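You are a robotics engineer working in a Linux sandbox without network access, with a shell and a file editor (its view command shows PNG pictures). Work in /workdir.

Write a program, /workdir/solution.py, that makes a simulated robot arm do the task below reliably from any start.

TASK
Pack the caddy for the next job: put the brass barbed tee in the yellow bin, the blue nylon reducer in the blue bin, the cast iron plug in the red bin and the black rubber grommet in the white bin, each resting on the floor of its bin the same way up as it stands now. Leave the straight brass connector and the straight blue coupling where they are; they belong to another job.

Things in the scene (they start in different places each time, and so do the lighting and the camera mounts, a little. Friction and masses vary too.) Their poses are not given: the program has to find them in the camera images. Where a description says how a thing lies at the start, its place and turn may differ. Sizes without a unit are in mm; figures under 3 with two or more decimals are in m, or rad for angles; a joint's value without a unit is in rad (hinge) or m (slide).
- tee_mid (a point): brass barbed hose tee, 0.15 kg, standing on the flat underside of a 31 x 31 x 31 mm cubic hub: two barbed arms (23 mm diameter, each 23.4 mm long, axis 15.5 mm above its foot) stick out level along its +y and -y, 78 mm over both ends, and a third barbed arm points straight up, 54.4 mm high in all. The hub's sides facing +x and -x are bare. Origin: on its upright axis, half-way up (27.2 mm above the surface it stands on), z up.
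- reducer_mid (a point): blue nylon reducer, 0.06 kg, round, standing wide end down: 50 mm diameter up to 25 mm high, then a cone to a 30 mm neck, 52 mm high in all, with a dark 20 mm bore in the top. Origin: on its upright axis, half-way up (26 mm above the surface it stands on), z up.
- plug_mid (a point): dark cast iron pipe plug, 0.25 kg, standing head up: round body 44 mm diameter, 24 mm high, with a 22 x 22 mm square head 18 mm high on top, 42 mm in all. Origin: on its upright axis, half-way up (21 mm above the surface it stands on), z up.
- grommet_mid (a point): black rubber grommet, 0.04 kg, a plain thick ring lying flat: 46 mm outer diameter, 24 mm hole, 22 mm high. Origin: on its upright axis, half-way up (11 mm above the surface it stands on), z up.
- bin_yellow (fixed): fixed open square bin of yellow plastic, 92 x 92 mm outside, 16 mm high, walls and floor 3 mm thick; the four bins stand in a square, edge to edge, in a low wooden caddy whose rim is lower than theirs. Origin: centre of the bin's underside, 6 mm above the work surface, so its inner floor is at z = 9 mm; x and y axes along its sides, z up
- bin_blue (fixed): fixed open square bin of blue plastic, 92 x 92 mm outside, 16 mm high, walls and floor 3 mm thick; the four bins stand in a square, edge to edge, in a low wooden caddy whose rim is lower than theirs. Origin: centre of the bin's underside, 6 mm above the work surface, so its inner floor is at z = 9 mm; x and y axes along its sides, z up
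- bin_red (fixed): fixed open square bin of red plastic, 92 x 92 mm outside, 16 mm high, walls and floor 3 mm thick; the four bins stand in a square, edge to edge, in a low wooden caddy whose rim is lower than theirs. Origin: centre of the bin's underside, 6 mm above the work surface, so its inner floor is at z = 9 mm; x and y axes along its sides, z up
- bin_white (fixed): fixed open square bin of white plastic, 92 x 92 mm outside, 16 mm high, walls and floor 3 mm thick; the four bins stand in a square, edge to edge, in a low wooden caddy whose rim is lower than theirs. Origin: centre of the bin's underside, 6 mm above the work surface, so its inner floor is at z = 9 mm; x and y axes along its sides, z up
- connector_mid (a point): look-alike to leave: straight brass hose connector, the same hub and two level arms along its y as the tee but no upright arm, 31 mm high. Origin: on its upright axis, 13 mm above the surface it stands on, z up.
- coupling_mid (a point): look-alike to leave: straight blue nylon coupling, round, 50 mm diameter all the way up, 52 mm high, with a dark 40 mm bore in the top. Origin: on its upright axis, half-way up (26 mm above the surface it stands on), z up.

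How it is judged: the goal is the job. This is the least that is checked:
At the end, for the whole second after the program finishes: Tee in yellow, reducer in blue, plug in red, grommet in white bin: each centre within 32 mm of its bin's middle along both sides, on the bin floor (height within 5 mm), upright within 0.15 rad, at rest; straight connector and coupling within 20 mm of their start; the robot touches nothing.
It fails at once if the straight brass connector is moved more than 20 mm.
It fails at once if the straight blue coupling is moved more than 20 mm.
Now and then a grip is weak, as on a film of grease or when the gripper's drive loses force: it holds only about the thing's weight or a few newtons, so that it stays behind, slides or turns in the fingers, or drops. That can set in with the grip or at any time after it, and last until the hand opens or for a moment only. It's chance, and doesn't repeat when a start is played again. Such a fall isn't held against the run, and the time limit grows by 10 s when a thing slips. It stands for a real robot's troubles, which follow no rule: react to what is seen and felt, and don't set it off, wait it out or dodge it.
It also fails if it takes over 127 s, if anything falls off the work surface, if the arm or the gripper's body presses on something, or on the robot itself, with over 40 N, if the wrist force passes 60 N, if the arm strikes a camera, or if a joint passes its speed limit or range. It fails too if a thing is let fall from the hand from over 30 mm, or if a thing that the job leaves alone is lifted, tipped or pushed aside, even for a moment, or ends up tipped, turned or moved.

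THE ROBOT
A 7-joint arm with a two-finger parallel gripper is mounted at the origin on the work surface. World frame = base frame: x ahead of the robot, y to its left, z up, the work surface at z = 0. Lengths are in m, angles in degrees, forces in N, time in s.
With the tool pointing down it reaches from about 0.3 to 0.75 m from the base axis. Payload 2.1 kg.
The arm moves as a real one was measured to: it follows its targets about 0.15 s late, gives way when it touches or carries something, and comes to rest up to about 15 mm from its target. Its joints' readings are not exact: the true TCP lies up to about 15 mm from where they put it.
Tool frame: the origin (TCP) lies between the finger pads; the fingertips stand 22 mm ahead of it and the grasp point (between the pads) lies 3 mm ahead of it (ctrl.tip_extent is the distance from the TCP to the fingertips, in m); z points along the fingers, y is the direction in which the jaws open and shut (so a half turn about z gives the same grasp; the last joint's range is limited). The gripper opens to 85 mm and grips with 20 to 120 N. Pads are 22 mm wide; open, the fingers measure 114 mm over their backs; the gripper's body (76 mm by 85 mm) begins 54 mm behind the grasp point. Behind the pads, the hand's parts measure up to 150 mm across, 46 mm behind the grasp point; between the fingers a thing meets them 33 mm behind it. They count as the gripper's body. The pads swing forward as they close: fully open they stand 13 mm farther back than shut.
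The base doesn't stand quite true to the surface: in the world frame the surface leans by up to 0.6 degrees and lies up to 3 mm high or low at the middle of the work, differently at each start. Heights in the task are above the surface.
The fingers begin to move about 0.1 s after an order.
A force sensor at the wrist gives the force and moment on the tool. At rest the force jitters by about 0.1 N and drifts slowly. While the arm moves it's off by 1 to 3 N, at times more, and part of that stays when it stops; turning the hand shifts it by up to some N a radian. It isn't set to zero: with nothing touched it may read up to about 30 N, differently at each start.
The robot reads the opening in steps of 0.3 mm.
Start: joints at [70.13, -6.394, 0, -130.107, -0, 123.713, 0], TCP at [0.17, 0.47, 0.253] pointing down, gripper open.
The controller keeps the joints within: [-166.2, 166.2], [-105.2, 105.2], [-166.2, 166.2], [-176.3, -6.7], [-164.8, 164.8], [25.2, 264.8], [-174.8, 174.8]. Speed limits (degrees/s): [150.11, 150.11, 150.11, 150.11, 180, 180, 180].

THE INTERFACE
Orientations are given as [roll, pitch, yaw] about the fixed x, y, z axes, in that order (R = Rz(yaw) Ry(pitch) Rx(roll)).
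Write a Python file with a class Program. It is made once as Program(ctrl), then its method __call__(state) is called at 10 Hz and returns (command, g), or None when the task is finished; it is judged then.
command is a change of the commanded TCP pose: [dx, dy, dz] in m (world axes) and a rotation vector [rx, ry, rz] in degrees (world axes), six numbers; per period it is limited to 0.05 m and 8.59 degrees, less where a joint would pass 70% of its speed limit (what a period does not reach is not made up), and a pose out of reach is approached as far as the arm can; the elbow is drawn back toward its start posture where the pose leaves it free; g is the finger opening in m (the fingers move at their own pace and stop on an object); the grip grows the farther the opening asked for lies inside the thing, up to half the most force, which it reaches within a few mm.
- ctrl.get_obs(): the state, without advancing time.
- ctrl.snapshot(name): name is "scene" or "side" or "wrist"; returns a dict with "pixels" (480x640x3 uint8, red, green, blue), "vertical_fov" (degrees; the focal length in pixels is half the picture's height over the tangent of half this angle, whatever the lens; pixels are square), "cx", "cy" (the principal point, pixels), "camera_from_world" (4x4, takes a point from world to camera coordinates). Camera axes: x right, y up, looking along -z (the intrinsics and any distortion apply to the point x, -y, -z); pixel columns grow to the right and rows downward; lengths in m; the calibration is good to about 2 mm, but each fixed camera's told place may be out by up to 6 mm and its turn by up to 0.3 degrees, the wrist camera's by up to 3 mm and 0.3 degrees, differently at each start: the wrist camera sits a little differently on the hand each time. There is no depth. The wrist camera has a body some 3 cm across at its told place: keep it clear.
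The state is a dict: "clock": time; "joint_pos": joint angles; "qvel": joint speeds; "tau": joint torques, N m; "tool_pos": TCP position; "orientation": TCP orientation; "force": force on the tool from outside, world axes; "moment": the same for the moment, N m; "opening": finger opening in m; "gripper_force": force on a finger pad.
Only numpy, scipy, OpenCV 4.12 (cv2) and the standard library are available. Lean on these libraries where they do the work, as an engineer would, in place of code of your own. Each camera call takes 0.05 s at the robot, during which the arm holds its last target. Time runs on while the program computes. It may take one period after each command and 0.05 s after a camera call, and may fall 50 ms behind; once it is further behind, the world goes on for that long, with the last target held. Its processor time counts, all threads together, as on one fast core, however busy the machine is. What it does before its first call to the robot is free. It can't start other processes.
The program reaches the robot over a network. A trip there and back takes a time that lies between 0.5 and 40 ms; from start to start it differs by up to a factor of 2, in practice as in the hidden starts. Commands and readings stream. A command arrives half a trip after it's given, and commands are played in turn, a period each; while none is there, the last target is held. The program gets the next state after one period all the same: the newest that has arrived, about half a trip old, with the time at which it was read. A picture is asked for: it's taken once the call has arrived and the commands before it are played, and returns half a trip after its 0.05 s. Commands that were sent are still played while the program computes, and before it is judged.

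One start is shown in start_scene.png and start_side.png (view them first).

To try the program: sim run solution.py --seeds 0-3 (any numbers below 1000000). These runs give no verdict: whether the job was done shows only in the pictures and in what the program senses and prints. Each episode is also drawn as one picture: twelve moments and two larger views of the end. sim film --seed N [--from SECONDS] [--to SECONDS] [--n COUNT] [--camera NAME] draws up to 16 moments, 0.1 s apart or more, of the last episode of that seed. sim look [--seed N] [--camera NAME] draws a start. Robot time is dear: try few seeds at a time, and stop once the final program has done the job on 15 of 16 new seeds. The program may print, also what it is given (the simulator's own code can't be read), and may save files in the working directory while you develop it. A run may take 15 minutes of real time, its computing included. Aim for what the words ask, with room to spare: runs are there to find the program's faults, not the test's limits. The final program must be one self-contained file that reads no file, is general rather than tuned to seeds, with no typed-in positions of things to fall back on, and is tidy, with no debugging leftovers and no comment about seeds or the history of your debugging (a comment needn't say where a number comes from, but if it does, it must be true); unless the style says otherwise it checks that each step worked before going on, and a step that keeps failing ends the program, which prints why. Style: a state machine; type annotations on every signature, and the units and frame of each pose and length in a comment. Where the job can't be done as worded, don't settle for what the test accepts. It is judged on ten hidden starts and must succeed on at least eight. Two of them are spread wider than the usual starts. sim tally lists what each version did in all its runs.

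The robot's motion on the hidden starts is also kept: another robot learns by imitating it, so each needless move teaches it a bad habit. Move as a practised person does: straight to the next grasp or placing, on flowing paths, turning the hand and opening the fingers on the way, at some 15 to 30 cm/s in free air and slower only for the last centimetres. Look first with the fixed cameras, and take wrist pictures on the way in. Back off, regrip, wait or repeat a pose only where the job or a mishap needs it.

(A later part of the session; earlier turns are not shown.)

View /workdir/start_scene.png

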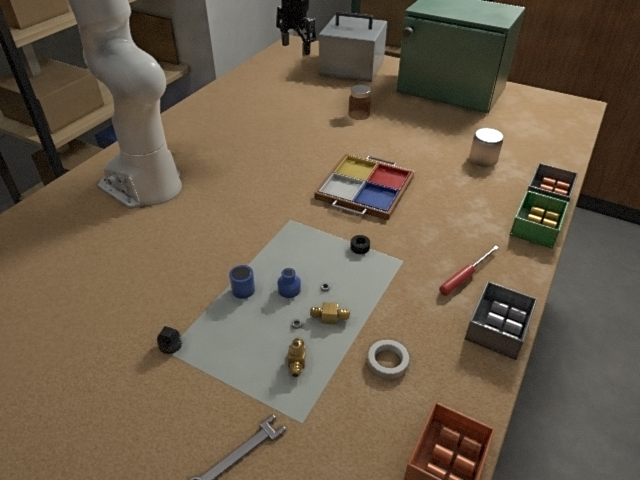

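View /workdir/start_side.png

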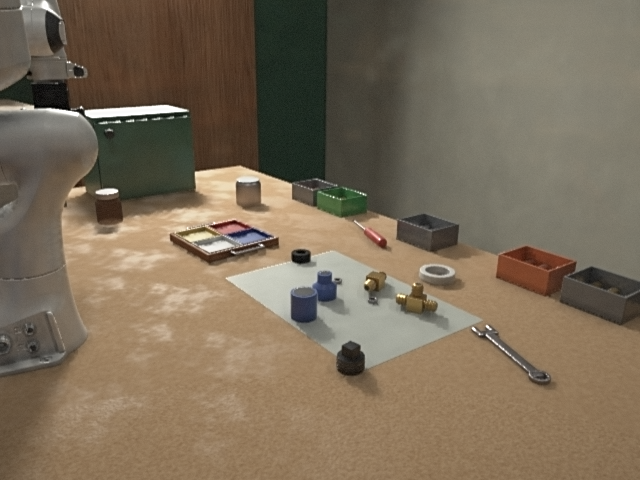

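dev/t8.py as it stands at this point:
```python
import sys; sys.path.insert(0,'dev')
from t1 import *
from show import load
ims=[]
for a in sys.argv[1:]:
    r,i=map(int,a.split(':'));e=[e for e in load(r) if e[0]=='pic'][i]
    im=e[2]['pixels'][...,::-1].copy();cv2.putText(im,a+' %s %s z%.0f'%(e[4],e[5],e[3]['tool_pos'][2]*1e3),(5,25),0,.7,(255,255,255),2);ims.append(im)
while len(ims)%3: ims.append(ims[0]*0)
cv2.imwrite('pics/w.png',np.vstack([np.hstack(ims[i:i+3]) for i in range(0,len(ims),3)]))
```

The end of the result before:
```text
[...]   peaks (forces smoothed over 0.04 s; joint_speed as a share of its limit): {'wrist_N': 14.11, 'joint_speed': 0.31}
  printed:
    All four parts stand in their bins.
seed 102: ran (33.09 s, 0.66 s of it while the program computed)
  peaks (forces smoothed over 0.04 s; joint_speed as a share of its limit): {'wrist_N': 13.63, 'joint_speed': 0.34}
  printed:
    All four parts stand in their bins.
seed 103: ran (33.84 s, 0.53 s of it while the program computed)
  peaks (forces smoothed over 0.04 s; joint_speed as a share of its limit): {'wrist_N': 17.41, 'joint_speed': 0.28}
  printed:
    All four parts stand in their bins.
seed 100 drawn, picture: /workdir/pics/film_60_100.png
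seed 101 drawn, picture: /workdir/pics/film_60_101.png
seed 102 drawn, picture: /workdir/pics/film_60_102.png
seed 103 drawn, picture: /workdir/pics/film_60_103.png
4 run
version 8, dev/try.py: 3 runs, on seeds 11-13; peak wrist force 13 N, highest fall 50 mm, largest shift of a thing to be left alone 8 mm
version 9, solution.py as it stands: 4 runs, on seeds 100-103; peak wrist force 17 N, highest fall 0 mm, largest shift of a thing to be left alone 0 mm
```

```bash
cd /workdir && cat > dev/ends.py <<'E'
import sys,cv2,numpy as np,glob
R=[]
for s in sys.argv[1:]:
    im=cv2.imread(sorted(glob.glob(f'pics/film_*_{s}.png'))[-1]);T=[im[r*225:(r+1)*225,c*300:(c+1)*300] for r in range(3) for c in range(4)]
    a,b=[cv2.resize(t[60:210,70:230],None,fx=3,fy=3,interpolation=cv2.INTER_CUBIC) for t in (T[0],T[-1])]
    side=cv2.resize(im[675+150:675+330,600+190:600+430],None,fx=2.5,fy=2.5,interpolation=cv2.INTER_CUBIC)
    row=np.hstack([a,b,im[675:1125,:600],side]);cv2.putText(row,s,(5,30),0,1,(255,255,255),2);R.append(row)
cv2.imwrite('pics/w.png',np.vstack(R))
E
python dev/ends.py 100 101 102 103
```

View /workdir/pics/w.png

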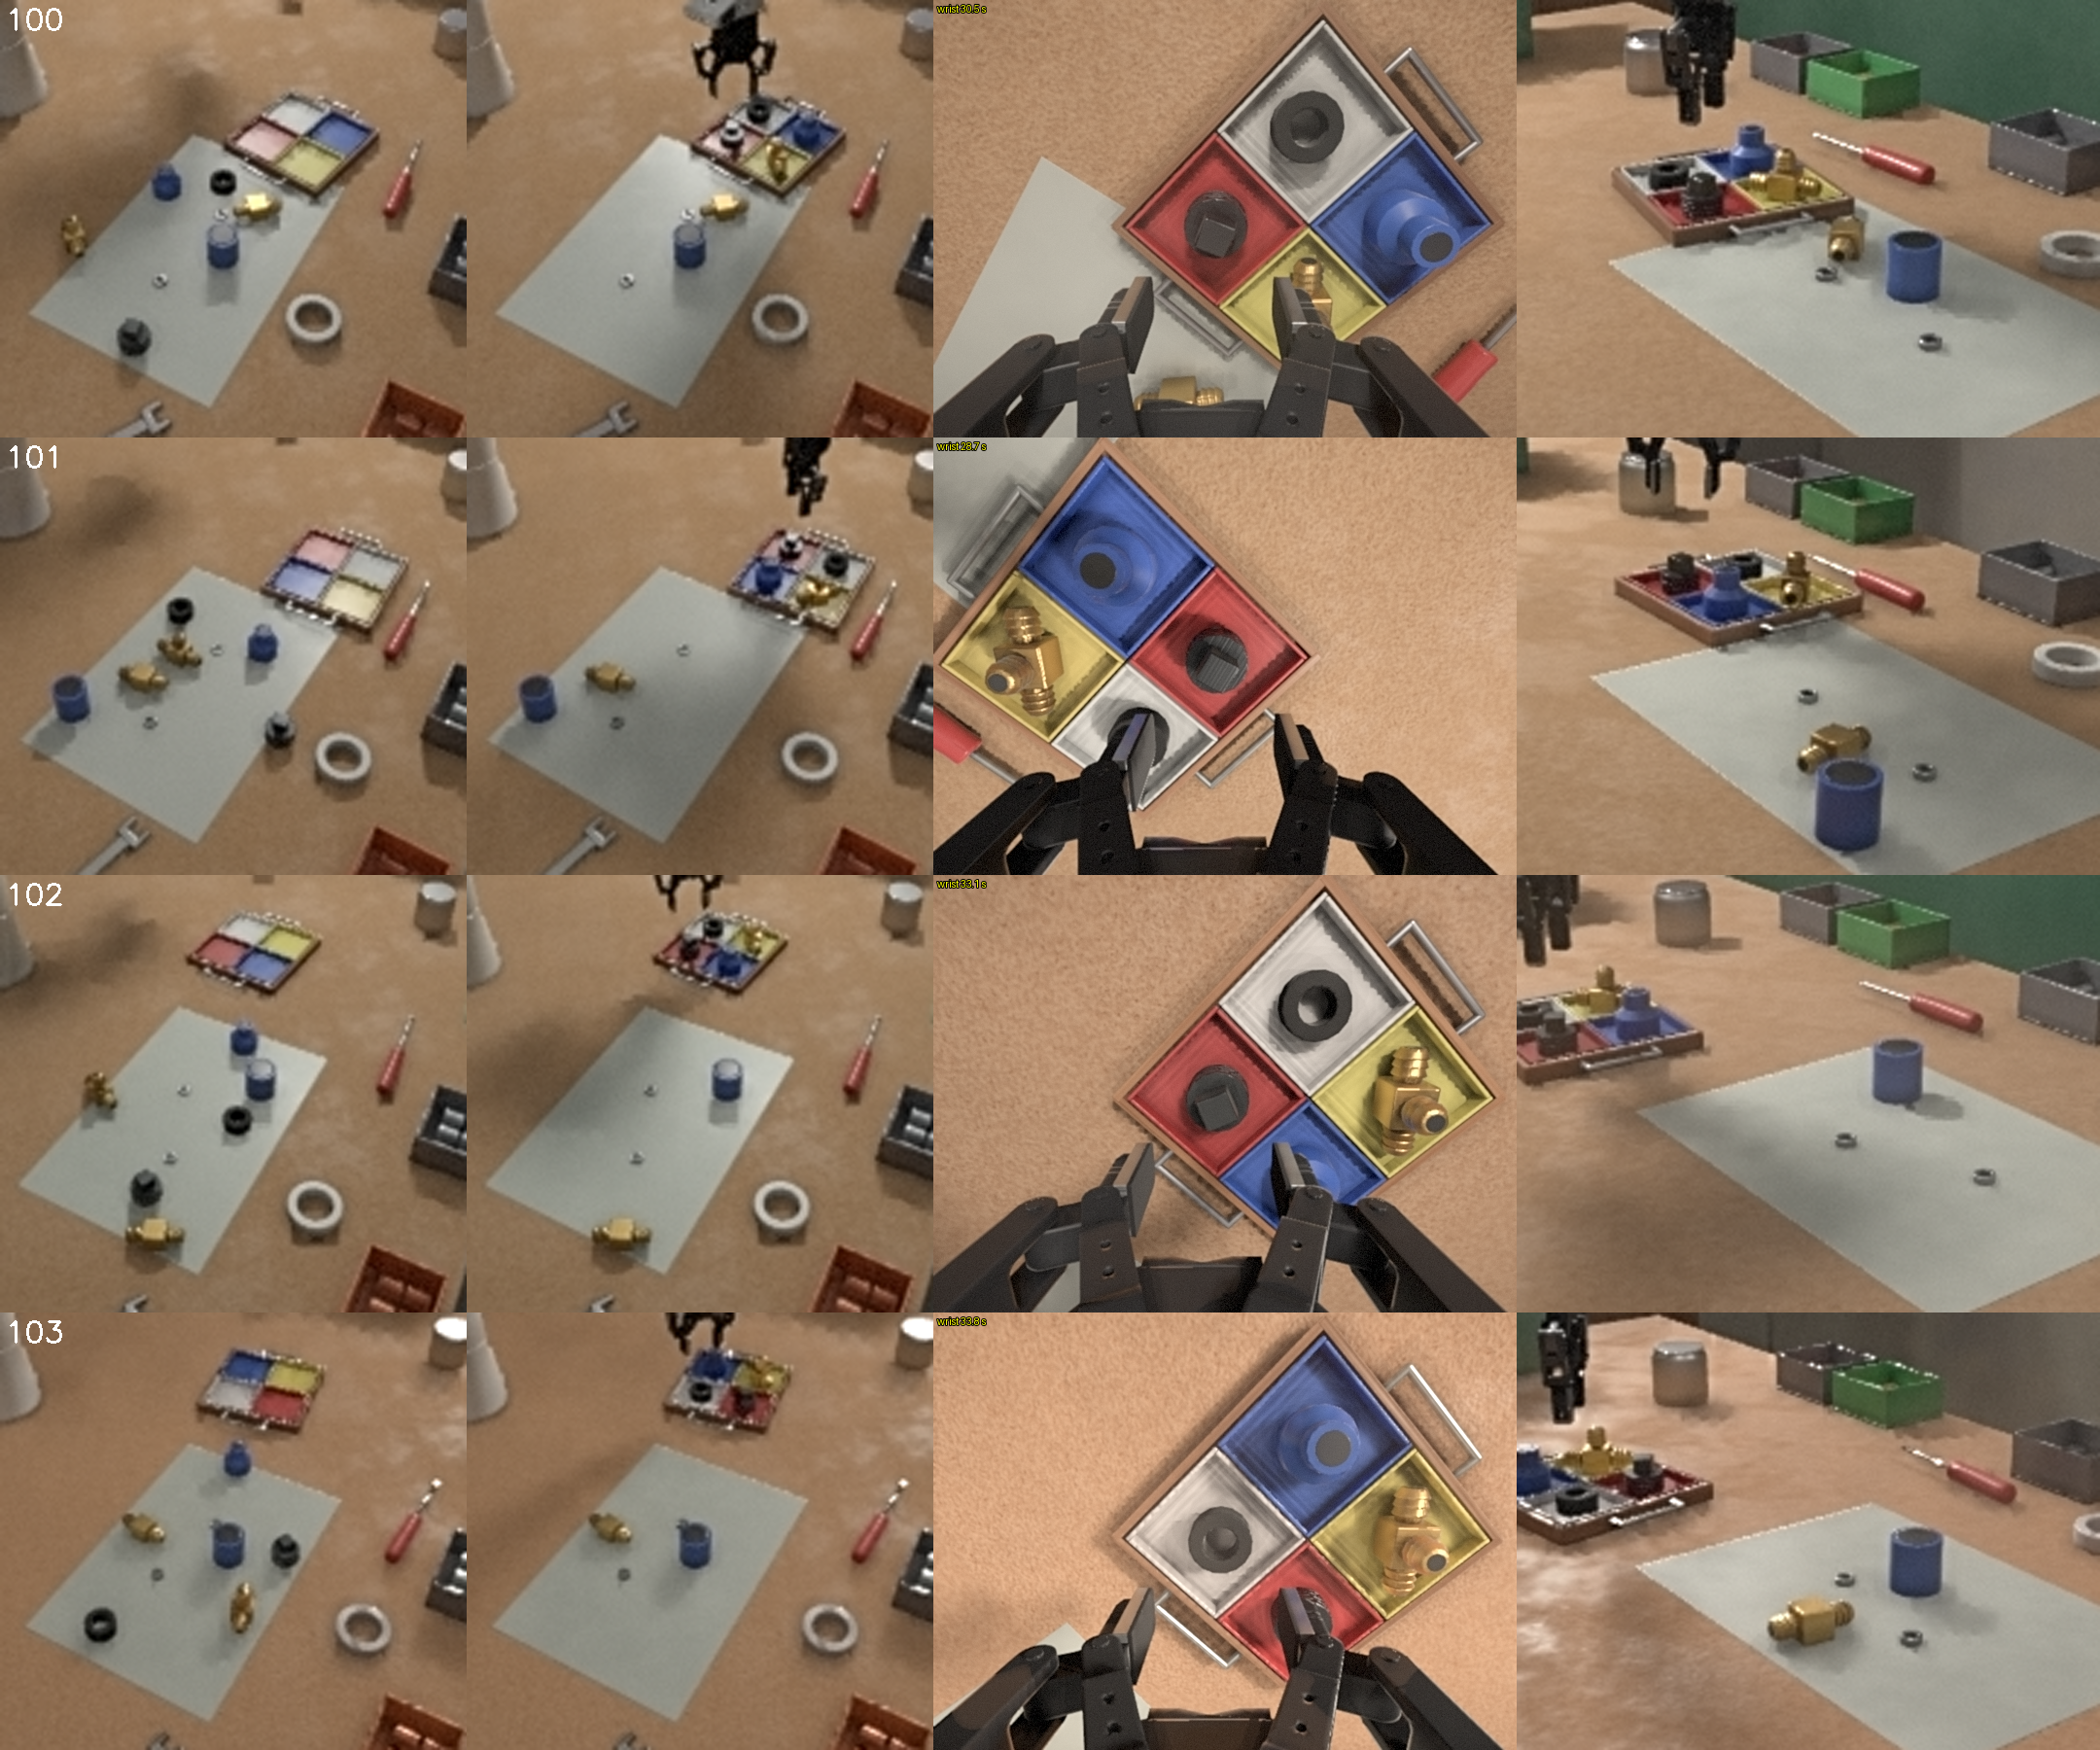

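```bash
cd /workdir && sim film --seed 100 --from 3.8 --to 8.3 --n 16 --camera wrist; sim run solution.py --seeds 104-107; sim tally | tail -1; python dev/ends.py 104 105 106 107; ls pics | grep part
```

View /workdir/pics/w.png

```text
picture: /workdir/pics/part_2_100.png
seed 104: ran (32.38 s, 0.58 s of it while the program computed)
  peaks (forces smoothed over 0.04 s; joint_speed as a share of its limit): {'wrist_N': 11.09, 'joint_speed': 0.33}
  printed:
    All four parts stand in their bins.
seed 105: ran (30.78 s, 0.44 s of it while the program computed)
  peaks (forces smoothed over 0.04 s; joint_speed as a share of its limit): {'wrist_N': 11.57, 'joint_speed': 0.32}
  printed:
    All four parts stand in their bins.
seed 106: ran (31.52 s, 1.31 s of it while the program computed)
  peaks (forces smoothed over 0.04 s; joint_speed as a share of its limit): {'wrist_N': 13.55, 'joint_speed': 0.36}
  printed:
    The plug is not seen to stand in its bin.
    All four parts stand in their bins.
seed 107: ran (33.98 s, 0.57 s of it while the program computed)
  peaks (forces smoothed over 0.04 s; joint_speed as a share of its limit): {'wrist_N': 9.85, 'joint_speed': 0.27}
  printed:
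    All four parts stand in their bins.
seed 104 drawn, picture: /workdir/pics/film_64_104.png
seed 105 drawn, picture: /workdir/pics/film_64_105.png
seed 106 drawn, picture: /workdir/pics/film_64_106.png
seed 107 drawn, picture: /workdir/pics/film_64_107.png
4 run
version 9, solution.py as it stands: 8 runs, on seeds 100-107; peak wrist force 17 N, highest fall 0 mm, largest shift of a thing to be left alone 0 mm
part_0_10.png
part_1_13.png
part_2_100.png
```

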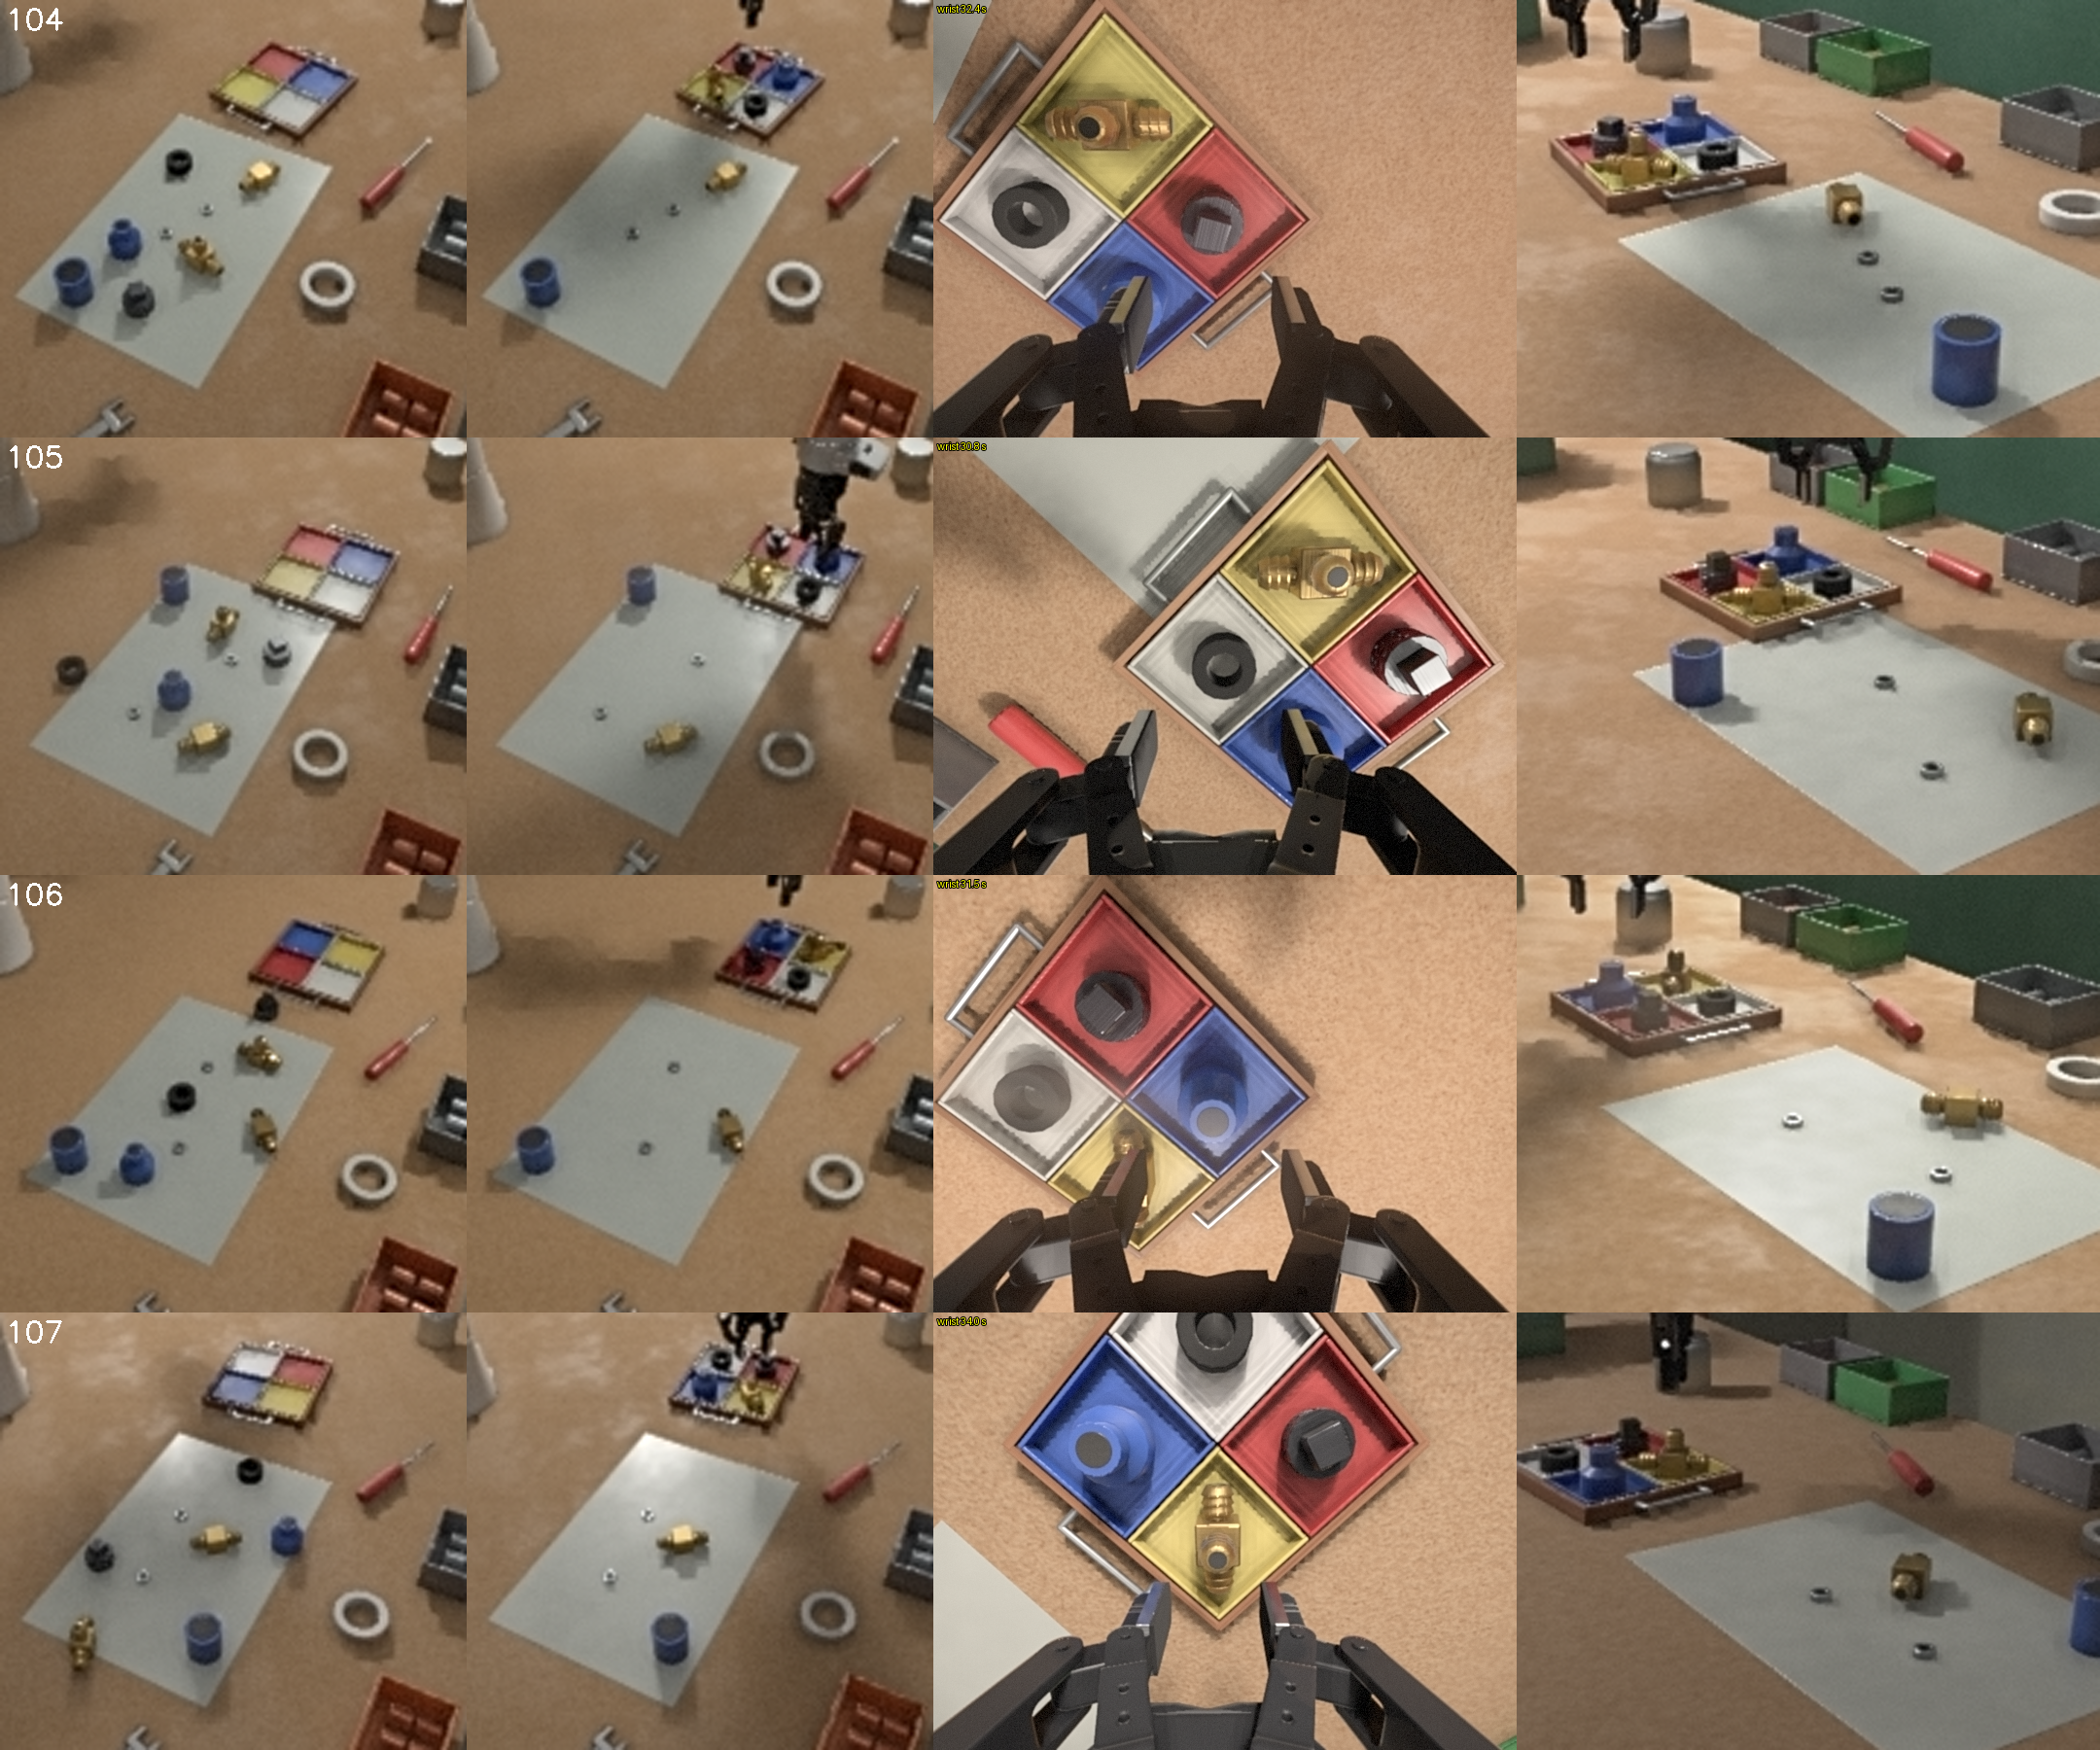

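View /workdir/pics/part_2_100.png

```bash
cd /workdir && sim film --seed 106 --from 5.5 --to 10 --n 16 --camera wrist
```

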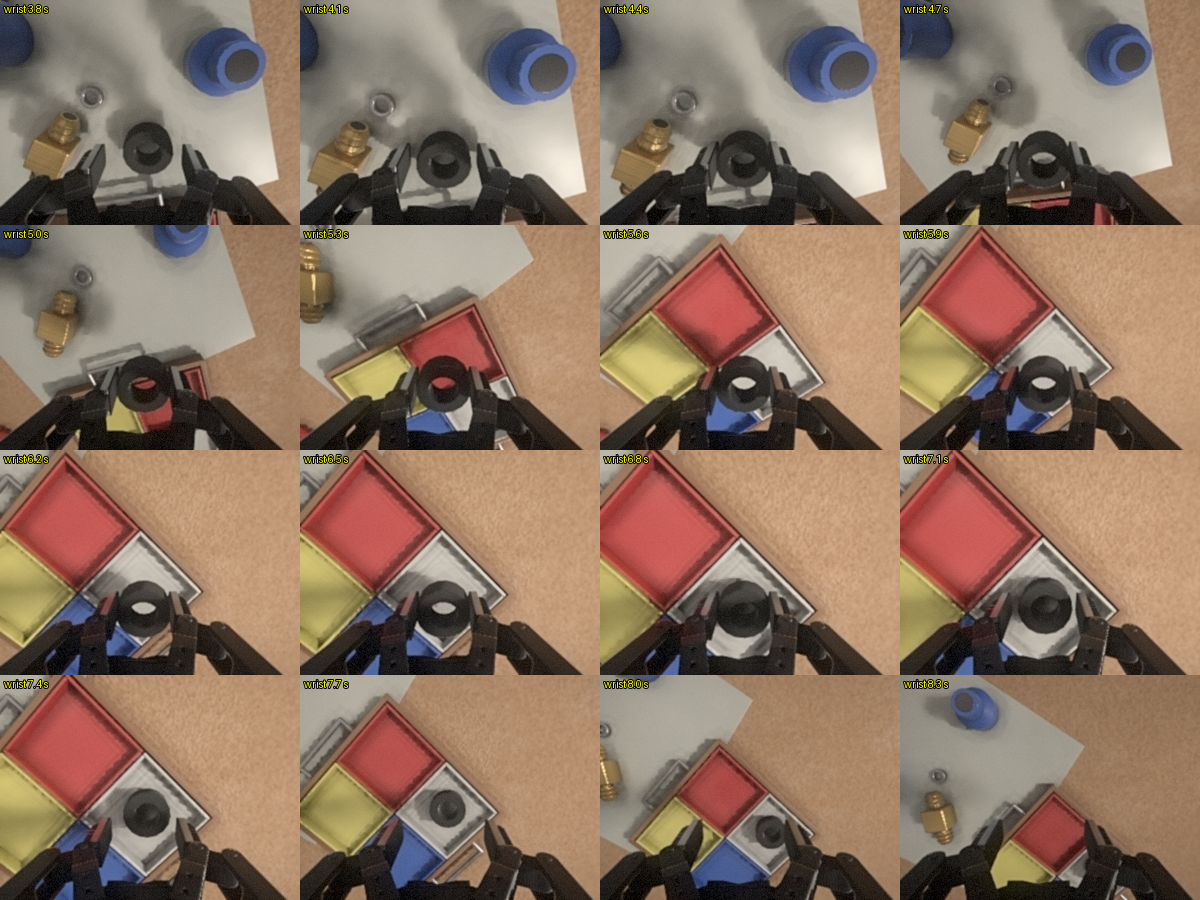

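```text
picture: /workdir/pics/part_3_106.png
```

View /workdir/pics/part_3_106.png

```bash
cd /workdir && cat dev/t9.py; export OMP_NUM_THREADS=1 OPENBLAS_NUM_THREADS=1; python dev/t9.py 0 1 2 4 5 6 7 10 11 12 13 14 2>&1 | tail -120
```

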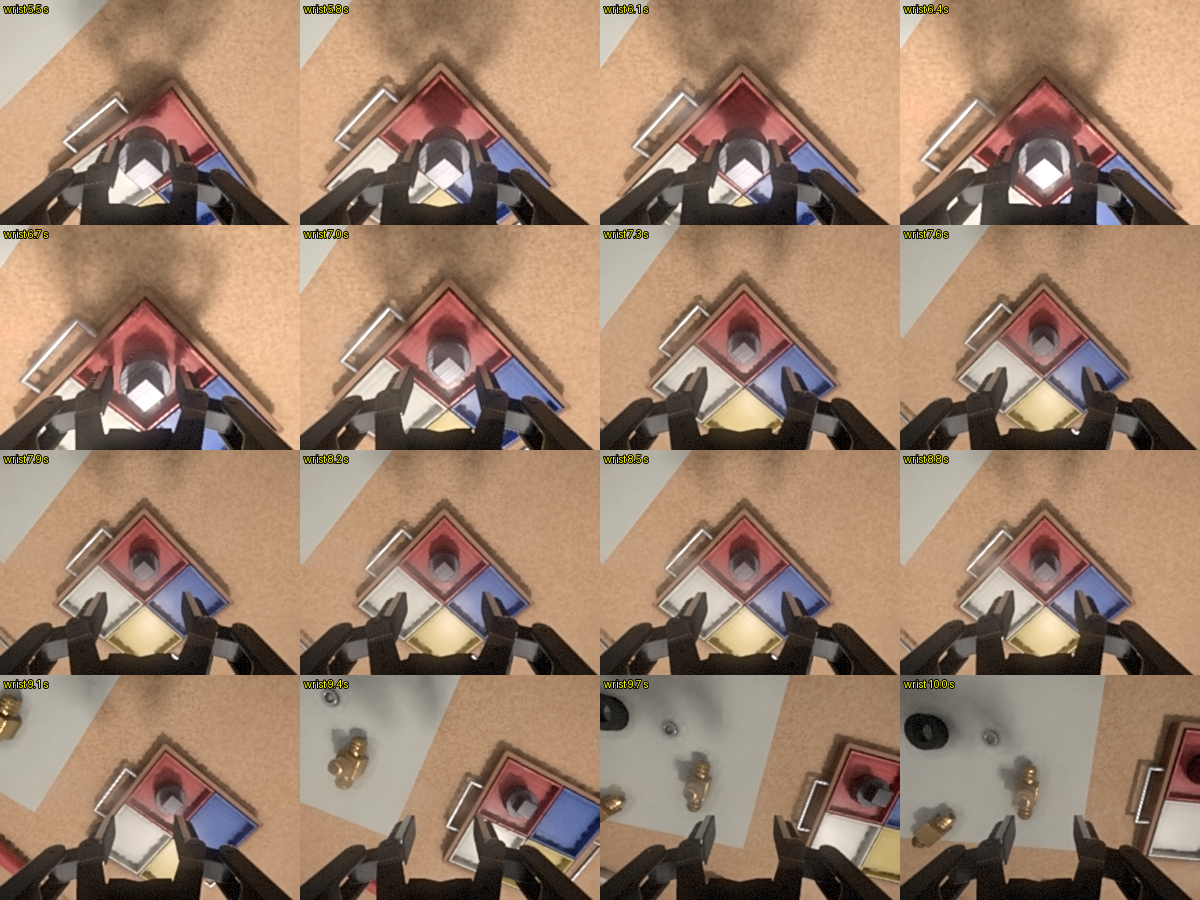

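```text
import sys; sys.path.insert(0,'dev')
from t1 import *
from show import load
K={k.name:k for p in LOOK_ALIKES for k in p}
for n in sys.argv[1:]:
  for e in load(n):
    if e[0]=='pic' and e[4] in('CARRY','SET_DOWN'):
        v=View.of(e[2]);tool=v.camera@np.linalg.inv(e[10]);k=K[e[5]];h=e[9]
        t=time.process_time();r=find_in_hand(v,tool,k,h);t=time.process_time()-t
        o='%s %.3f nominal %.2f %s'%(k.name,t,match(v,k.shape,'',[tool@h],.003).score,'same' if r is h else 'CHANGED %s'%((r-h)[:3,3]*1e3).round())
        for dz,a in ((.01,0),(0,.35),(.005,-.6)):
            g=moved(tipped(h,np.array([0,a,0]),np.array([0,0,.013])),(0,0,-dz));r=find_in_hand(v,tool,k,g);o+=' | %s %.2f'%(((r-h)[[0,2],3]*1e3).round(),r[0,2]-h[0,2])
        print(o)
grommet 0.017 nominal 0.78 same | [  0.0 -10.0] 0.00 | [ 1.0 -3.0] -0.05 | [ 0.0 -4.0] 0.00
grommet 0.015 nominal 0.81 same | [  0.0 -10.0] 0.00 | [ 1.0 -3.0] -0.05 | [ 0.0 -4.0] 0.00
plug 0.018 nominal 0.76 same | [  0.0 -10.0] 0.00 | [ 3.0 -3.0] -0.05 | [ 0.0 -4.0] 0.00
plug 0.013 nominal 0.73 same | [  0.0 -10.0] 0.00 | [1.0 3.0] 0.10 | [ 0.0 -4.0] 0.00
tee 0.024 nominal 0.73 same | [ 2.0 -1.0] -0.00 | [ 4.0 -0.0] -0.05 | [-1.0 -4.0] 0.00
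tee 0.024 nominal 0.78 same | [-3.0 -7.0] -0.00 | [ 7.0 -2.0] -0.34 | [-1.0 -4.0] 0.00
reducer 0.014 nominal 0.73 same | [ 2.0 -1.0] -0.00 | [-1.0 -0.0] 0.10 | [ 0.0 -4.0] 0.00
reducer 0.016 nominal 0.65 same | [  0.0 -10.0] 0.00 | [-2.0 -0.0] 0.10 | [ 0.0 -4.0] 0.00
reducer 0.023 nominal 0.79 same | [  0.0 -10.0] 0.00 | [-0.0 -0.0] 0.10 | [-9.0 -9.0] 0.56
reducer 0.014 nominal 0.77 same | [  0.0 -10.0] 0.00 | [-0.0 -0.0] 0.10 | [-9.0 -9.0] 0.56
plug 0.013 nominal 0.48 same | [  0.0 -10.0] 0.00 | [ 5.0 -2.0] -0.34 | [-9.0 -7.0] 0.57
plug 0.011 nominal 0.54 same | [  0.0 -10.0] 0.00 | [ 5.0 -2.0] -0.34 | [ 0.0 -7.0] -0.15
grommet 0.010 nominal 0.60 same | [  0.0 -10.0] 0.00 | [ 5.0 -1.0] -0.34 | [ 2.0 -4.0] -0.15
grommet 0.010 nominal 0.72 same | [  0.0 -10.0] 0.00 | [ 5.0 -1.0] -0.34 | [ 2.0 -4.0] -0.15
tee 0.022 nominal 0.69 same | [ 3.0 -4.0] -0.00 | [ 4.0 -3.0] -0.05 | [ 0.0 -7.0] 0.00
tee 0.020 nominal 0.74 same | [ 2.0 -4.0] 0.00 | [ 1.0 -0.0] 0.10 | [ 0.0 -7.0] 0.00
tee 0.021 nominal 0.80 same | [  0.0 -10.0] 0.00 | [ 7.0 -1.0] -0.34 | [ 0.0 -4.0] 0.00
tee 0.025 nominal 0.69 same | [  0.0 -10.0] 0.00 | [-1.0  3.0] 0.10 | [ 0.0 -4.0] 0.00
reducer 0.014 nominal 0.76 same | [  0.0 -10.0] 0.00 | [-0.0 -0.0] 0.10 | [-10.0  -8.0] 0.57
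reducer 0.015 nominal 0.72 same | [  0.0 -10.0] 0.00 | [-0.0 -0.0] 0.10 | [-10.0  -8.0] 0.57
grommet 0.010 nominal 0.71 same | [  0.0 -10.0] 0.00 | [ 5.0 -1.0] -0.34 | [ 2.0 -4.0] -0.15
grommet 0.011 nominal 0.77 same | [  0.0 -10.0] 0.00 | [ 5.0 -1.0] -0.34 | [ 0.0 -4.0] -0.15
plug 0.012 nominal 0.40 same | [  0.0 -10.0] 0.00 | [ 5.0 -1.0] -0.34 | [-9.0 -8.0] 0.56
plug 0.012 nominal 0.55 same | [  0.0 -10.0] 0.00 | [ 5.0 -1.0] -0.34 | [-9.0 -8.0] 0.56
tee 0.021 nominal 0.75 same | [ 3.0 -1.0] 0.00 | [ 7.0 -2.0] -0.34 | [ 0.0 -7.0] 0.00
tee 0.023 nominal 0.58 same | [ 3.0 -1.0] 0.00 | [ 7.0 -2.0] -0.34 | [ 0.0 -7.0] 0.00
reducer 0.015 nominal 0.54 same | [  0.0 -10.0] 0.00 | [-2.0  0.0] 0.10 | [-9.0 -7.0] 0.56
reducer 0.014 nominal 0.56 same | [  0.0 -10.0] 0.00 | [2.0 3.0] 0.10 | [-9.0 -7.0] 0.56
grommet 0.011 nominal 0.60 same | [  0.0 -10.0] 0.00 | [ 5.0 -1.0] -0.34 | [ 2.0 -1.0] -0.15
grommet 0.011 nominal 0.57 same | [  0.0 -10.0] 0.00 | [ 5.0 -1.0] -0.34 | [-1.0 -7.0] -0.15
plug 0.013 nominal 0.51 same | [  0.0 -10.0] 0.00 | [ 5.0 -1.0] -0.34 | [-9.0 -8.0] 0.56
plug 0.014 nominal 0.58 same | [  0.0 -10.0] 0.00 | [ 5.0 -1.0] -0.34 | [ 0.0 -1.0] 0.00
plug 0.012 nominal 0.45 same | [  0.0 -10.0] 0.00 | [ 5.0 -1.0] -0.34 | [-9.0 -7.0] 0.56
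plug 0.012 nominal 0.55 same | [2.0 5.0] 0.00 | [ 5.0 -1.0] -0.34 | [-1.0  7.0] 0.15
plug 0.012 nominal 0.64 same | [2.0 5.0] -0.00 | [ 5.0 -1.0] -0.34 | [0.0 2.0] 0.00
plug 0.013 nominal 0.65 same | [2.0 5.0] 0.00 | [ 5.0 -1.0] -0.34 | [-1.0  7.0] 0.15
reducer 0.014 nominal 0.82 same | [ 3.0 -1.0] -0.00 | [2.0 3.0] 0.10 | [-10.0  -6.0] 0.56
reducer 0.014 nominal 0.82 same | [ 3.0 -1.0] 0.00 | [2.0 3.0] 0.10 | [-10.0  -6.0] 0.56
tee 0.023 nominal 0.78 same | [ 2.0 -4.0] -0.00 | [ 7.0 -2.0] -0.34 | [-1.0 -7.0] 0.00
tee 0.022 nominal 0.77 same | [  0.0 -10.0] 0.00 | [ 7.0 -2.0] -0.34 | [-1.0 -7.0] 0.00
grommet 0.012 nominal 0.89 same | [3.0 2.0] 0.00 | [ 5.0 -1.0] -0.34 | [ 0.0 -1.0] 0.00
grommet 0.010 nominal 0.91 same | [  0.0 -10.0] 0.00 | [ 5.0 -1.0] -0.34 | [ 0.0 -1.0] 0.00
plug 0.124 nominal 0.19 same | [  0.0 -10.0] 0.00 | [ 5.0 -1.0] -0.34 | [-9.0 -8.0] 0.56
plug 0.013 nominal 0.34 same | [  0.0 -10.0] 0.00 | [ 5.0 -1.0] -0.34 | [-9.0 -8.0] 0.56
reducer 0.015 nominal 0.77 same | [  0.0 -10.0] 0.00 | [2.0 3.0] 0.10 | [-9.0 -8.0] 0.56
reducer 0.014 nominal 0.75 same | [  0.0 -10.0] 0.00 | [1.0 3.0] 0.10 | [-9.0 -8.0] 0.56
grommet 0.009 nominal 0.48 same | [  0.0 -10.0] 0.00 | [ 5.0 -2.0] -0.34 | [-9.0 -6.0] 0.57
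grommet 0.014 nominal 0.54 same | [  0.0 -10.0] 0.00 | [ 5.0 -2.0] -0.34 | [-1.0 -7.0] -0.15
tee 0.032 nominal 0.48 same | [  0.0 -10.0] 0.00 | [ 7.0 -0.0] -0.34 | [ 0.0 -7.0] 0.00
tee 0.023 nominal 0.70 same | [-3.0 -4.0] 0.00 | [-1.0 -3.0] -0.05 | [-6.0 -7.0] 0.00
reducer 0.016 nominal 0.76 same | [ 2.0 -1.0] -0.00 | [2.0 3.0] 0.10 | [ 0.0 -4.0] 0.00
reducer 0.014 nominal 0.77 same | [ 2.0 -1.0] 0.00 | [2.0 3.0] 0.10 | [-9.0 -7.0] 0.56
grommet 0.010 nominal 0.62 same | [4.0 2.0] -0.15 | [ 5.0 -2.0] -0.34 | [ 2.0 -1.0] -0.15
grommet 0.010 nominal 0.67 same | [  0.0 -10.0] 0.00 | [ 5.0 -2.0] -0.34 | [ 2.0 -1.0] -0.15
tee 0.021 nominal 0.76 same | [ 2.0 -4.0] 0.00 | [ 7.0 -1.0] -0.34 | [ 0.0 -7.0] 0.00
tee 0.022 nominal 0.75 same | [ 3.0 -1.0] -0.00 | [ 7.0 -1.0] -0.34 | [ 0.0 -7.0] 0.00
plug 0.012 nominal 0.34 same | [  0.0 -10.0] 0.00 | [ 5.0 -1.0] -0.34 | [-9.0 -7.0] 0.56
plug 0.013 nominal 0.42 same | [  0.0 -10.0] 0.00 | [ 5.0 -1.0] -0.34 | [-9.0 -7.0] 0.56
plug 0.136 nominal 0.04 same | [  0.0 -10.0] 0.00 | [ 6.0 -1.0] -0.34 | [-10.0  -9.0] 0.56
plug 0.012 nominal 0.43 same | [  0.0 -10.0] 0.00 | [ 6.0 -1.0] -0.34 | [-10.0  -8.0] 0.57
plug 0.012 nominal 0.44 same | [  0.0 -10.0] 0.00 | [ 6.0 -1.0] -0.34 | [-10.0  -8.0] 0.57
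tee 0.021 nominal 0.68 same | [  3.0 -10.0] -0.15 | [ 4.0 -3.0] -0.05 | [ 0.0 -4.0] 0.00
tee 0.022 nominal 0.69 same | [  3.0 -10.0] -0.15 | [ 7.0 -2.0] -0.34 | [ 0.0 -4.0] 0.00
grommet 0.010 nominal 0.55 same | [  0.0 -10.0] 0.00 | [ 5.0 -1.0] -0.34 | [-8.0 -7.0] 0.57
grommet 0.009 nominal 0.64 same | [  0.0 -10.0] 0.00 | [ 5.0 -1.0] -0.34 | [ 2.0 -4.0] -0.15
reducer 0.014 nominal 0.73 same | [  0.0 -10.0] 0.00 | [0.0 0.0] 0.10 | [-9.0 -7.0] 0.56
reducer 0.014 nominal 0.66 same | [  0.0 -10.0] 0.00 | [2.0 0.0] 0.10 | [-9.0 -7.0] 0.56
tee 0.022 nominal 0.73 same | [ 3.0 -1.0] -0.00 | [ 7.0 -2.0] -0.34 | [ 0.0 -4.0] 0.00
tee 0.021 nominal 0.82 same | [ 3.0 -1.0] -0.00 | [ 7.0 -2.0] -0.34 | [ 0.0 -4.0] 0.00
reducer 0.014 nominal 0.79 same | [ 2.0 -1.0] 0.00 | [2.0 3.0] 0.10 | [-9.0 -8.0] 0.56
reducer 0.015 nominal 0.71 same | [ 2.0 -1.0] -0.00 | [2.0 6.0] 0.10 | [-9.0 -8.0] 0.56
plug 0.012 nominal 0.44 same | [  0.0 -10.0] 0.00 | [ 5.0 -1.0] -0.34 | [-9.0 -7.0] 0.56
plug 0.012 nominal 0.59 same | [-2.0  5.0] 0.00 | [ 6.0 -1.0] -0.34 | [-9.0 -8.0] 0.57
plug 0.011 nominal 0.57 same | [-3.0  2.0] 0.00 | [-1.0  3.0] -0.05 | [-1.0  5.0] 0.00
grommet 0.010 nominal 0.38 same | [  0.0 -10.0] 0.00 | [ 5.0 -1.0] -0.34 | [-8.0 -7.0] 0.56
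grommet 0.011 nominal 0.53 same | [-1.0 -1.0] -0.15 | [ 5.0 -1.0] -0.34 | [2.0 2.0] -0.15
tee 0.021 nominal 0.71 same | [  0.0 -10.0] 0.00 | [ 7.0 -1.0] -0.34 | [-1.0 -7.0] 0.00
tee 0.020 nominal 0.67 same | [  0.0 -10.0] 0.00 | [ 7.0 -1.0] -0.34 | [-1.0 -7.0] 0.00
reducer 0.014 nominal 0.75 same | [-2.0  2.0] -0.00 | [-1.0 -0.0] -0.05 | [-1.0  2.0] 0.00
reducer 0.013 nominal 0.76 same | [-3.0 -1.0] -0.00 | [-1.0  0.0] -0.05 | [-4.0 -1.0] 0.00
grommet 0.009 nominal 0.59 same | [-2.0 -4.0] -0.30 | [ 5.0 -1.0] -0.34 | [-1.0  2.0] 0.00
grommet 0.009 nominal 0.56 same | [-2.0 -4.0] -0.30 | [ 5.0 -1.0] -0.34 | [-3.0 -4.0] -0.15
plug 0.011 nominal 0.36 same | [  0.0 -10.0] 0.00 | [ 6.0 -0.0] -0.34 | [-9.0 -9.0] 0.56
plug 0.010 nominal 0.46 same | [  0.0 -10.0] 0.00 | [ 6.0 -0.0] -0.34 | [-4.0 -7.0] -0.15
reducer 0.135 nominal 0.06 same | [  0.0 -10.0] 0.00 | [ 5.0 -2.0] -0.34 | [-9.0 -6.0] 0.57
reducer 0.013 nominal 0.88 same | [2.0 2.0] -0.00 | [1.0 6.0] 0.10 | [-12.0  -8.0] 0.56
reducer 0.013 nominal 0.73 same | [3.0 2.0] -0.00 | [1.0 6.0] 0.10 | [ 0.0 -1.0] 0.00
grommet 0.009 nominal 0.83 same | [  0.0 -10.0] 0.00 | [ 6.0 -2.0] -0.34 | [ 2.0 -1.0] -0.15
grommet 0.009 nominal 0.78 same | [  0.0 -10.0] 0.00 | [ 6.0 -2.0] -0.34 | [ 2.0 -1.0] -0.15
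plug 0.011 nominal 0.54 same | [  0.0 -10.0] 0.00 | [ 2.0 -3.0] -0.05 | [-9.0 -8.0] 0.56
plug 0.012 nominal 0.62 same | [  0.0 -10.0] 0.00 | [ 5.0 -1.0] -0.34 | [ 0.0 -4.0] 0.00
tee 0.021 nominal 0.71 same | [-3.0 -7.0] 0.00 | [-0.0 -3.0] -0.05 | [-4.0 -7.0] 0.00
tee 0.020 nominal 0.74 same | [-3.0 -7.0] -0.00 | [-0.0 -3.0] -0.05 | [-4.0 -7.0] 0.00
tee 0.019 nominal 0.78 same | [ 2.0 -4.0] -0.00 | [ 7.0 -2.0] -0.34 | [ 0.0 -7.0] 0.00
tee 0.019 nominal 0.71 same | [ 2.0 -4.0] -0.00 | [ 7.0 -2.0] -0.34 | [ 0.0 -7.0] 0.00
plug 0.011 nominal 0.39 same | [  0.0 -10.0] 0.00 | [ 5.0 -1.0] -0.34 | [-9.0 -7.0] 0.56
plug 0.011 nominal 0.43 same | [  0.0 -10.0] 0.00 | [ 5.0 -1.0] -0.34 | [-9.0 -7.0] 0.56
grommet 0.010 nominal 0.63 same | [3.0 2.0] 0.00 | [ 5.0 -1.0] -0.34 | [ 2.0 -1.0] -0.15
grommet 0.009 nominal 0.69 same | [  0.0 -10.0] 0.00 | [ 5.0 -1.0] -0.34 | [ 2.0 -1.0] -0.15
reducer 0.013 nominal 0.65 same | [  0.0 -10.0] 0.00 | [1.0 0.0] 0.10 | [-10.0  -8.0] 0.56
reducer 0.012 nominal 0.63 same | [  0.0 -10.0] 0.00 | [1.0 0.0] 0.10 | [-10.0  -8.0] 0.56
```

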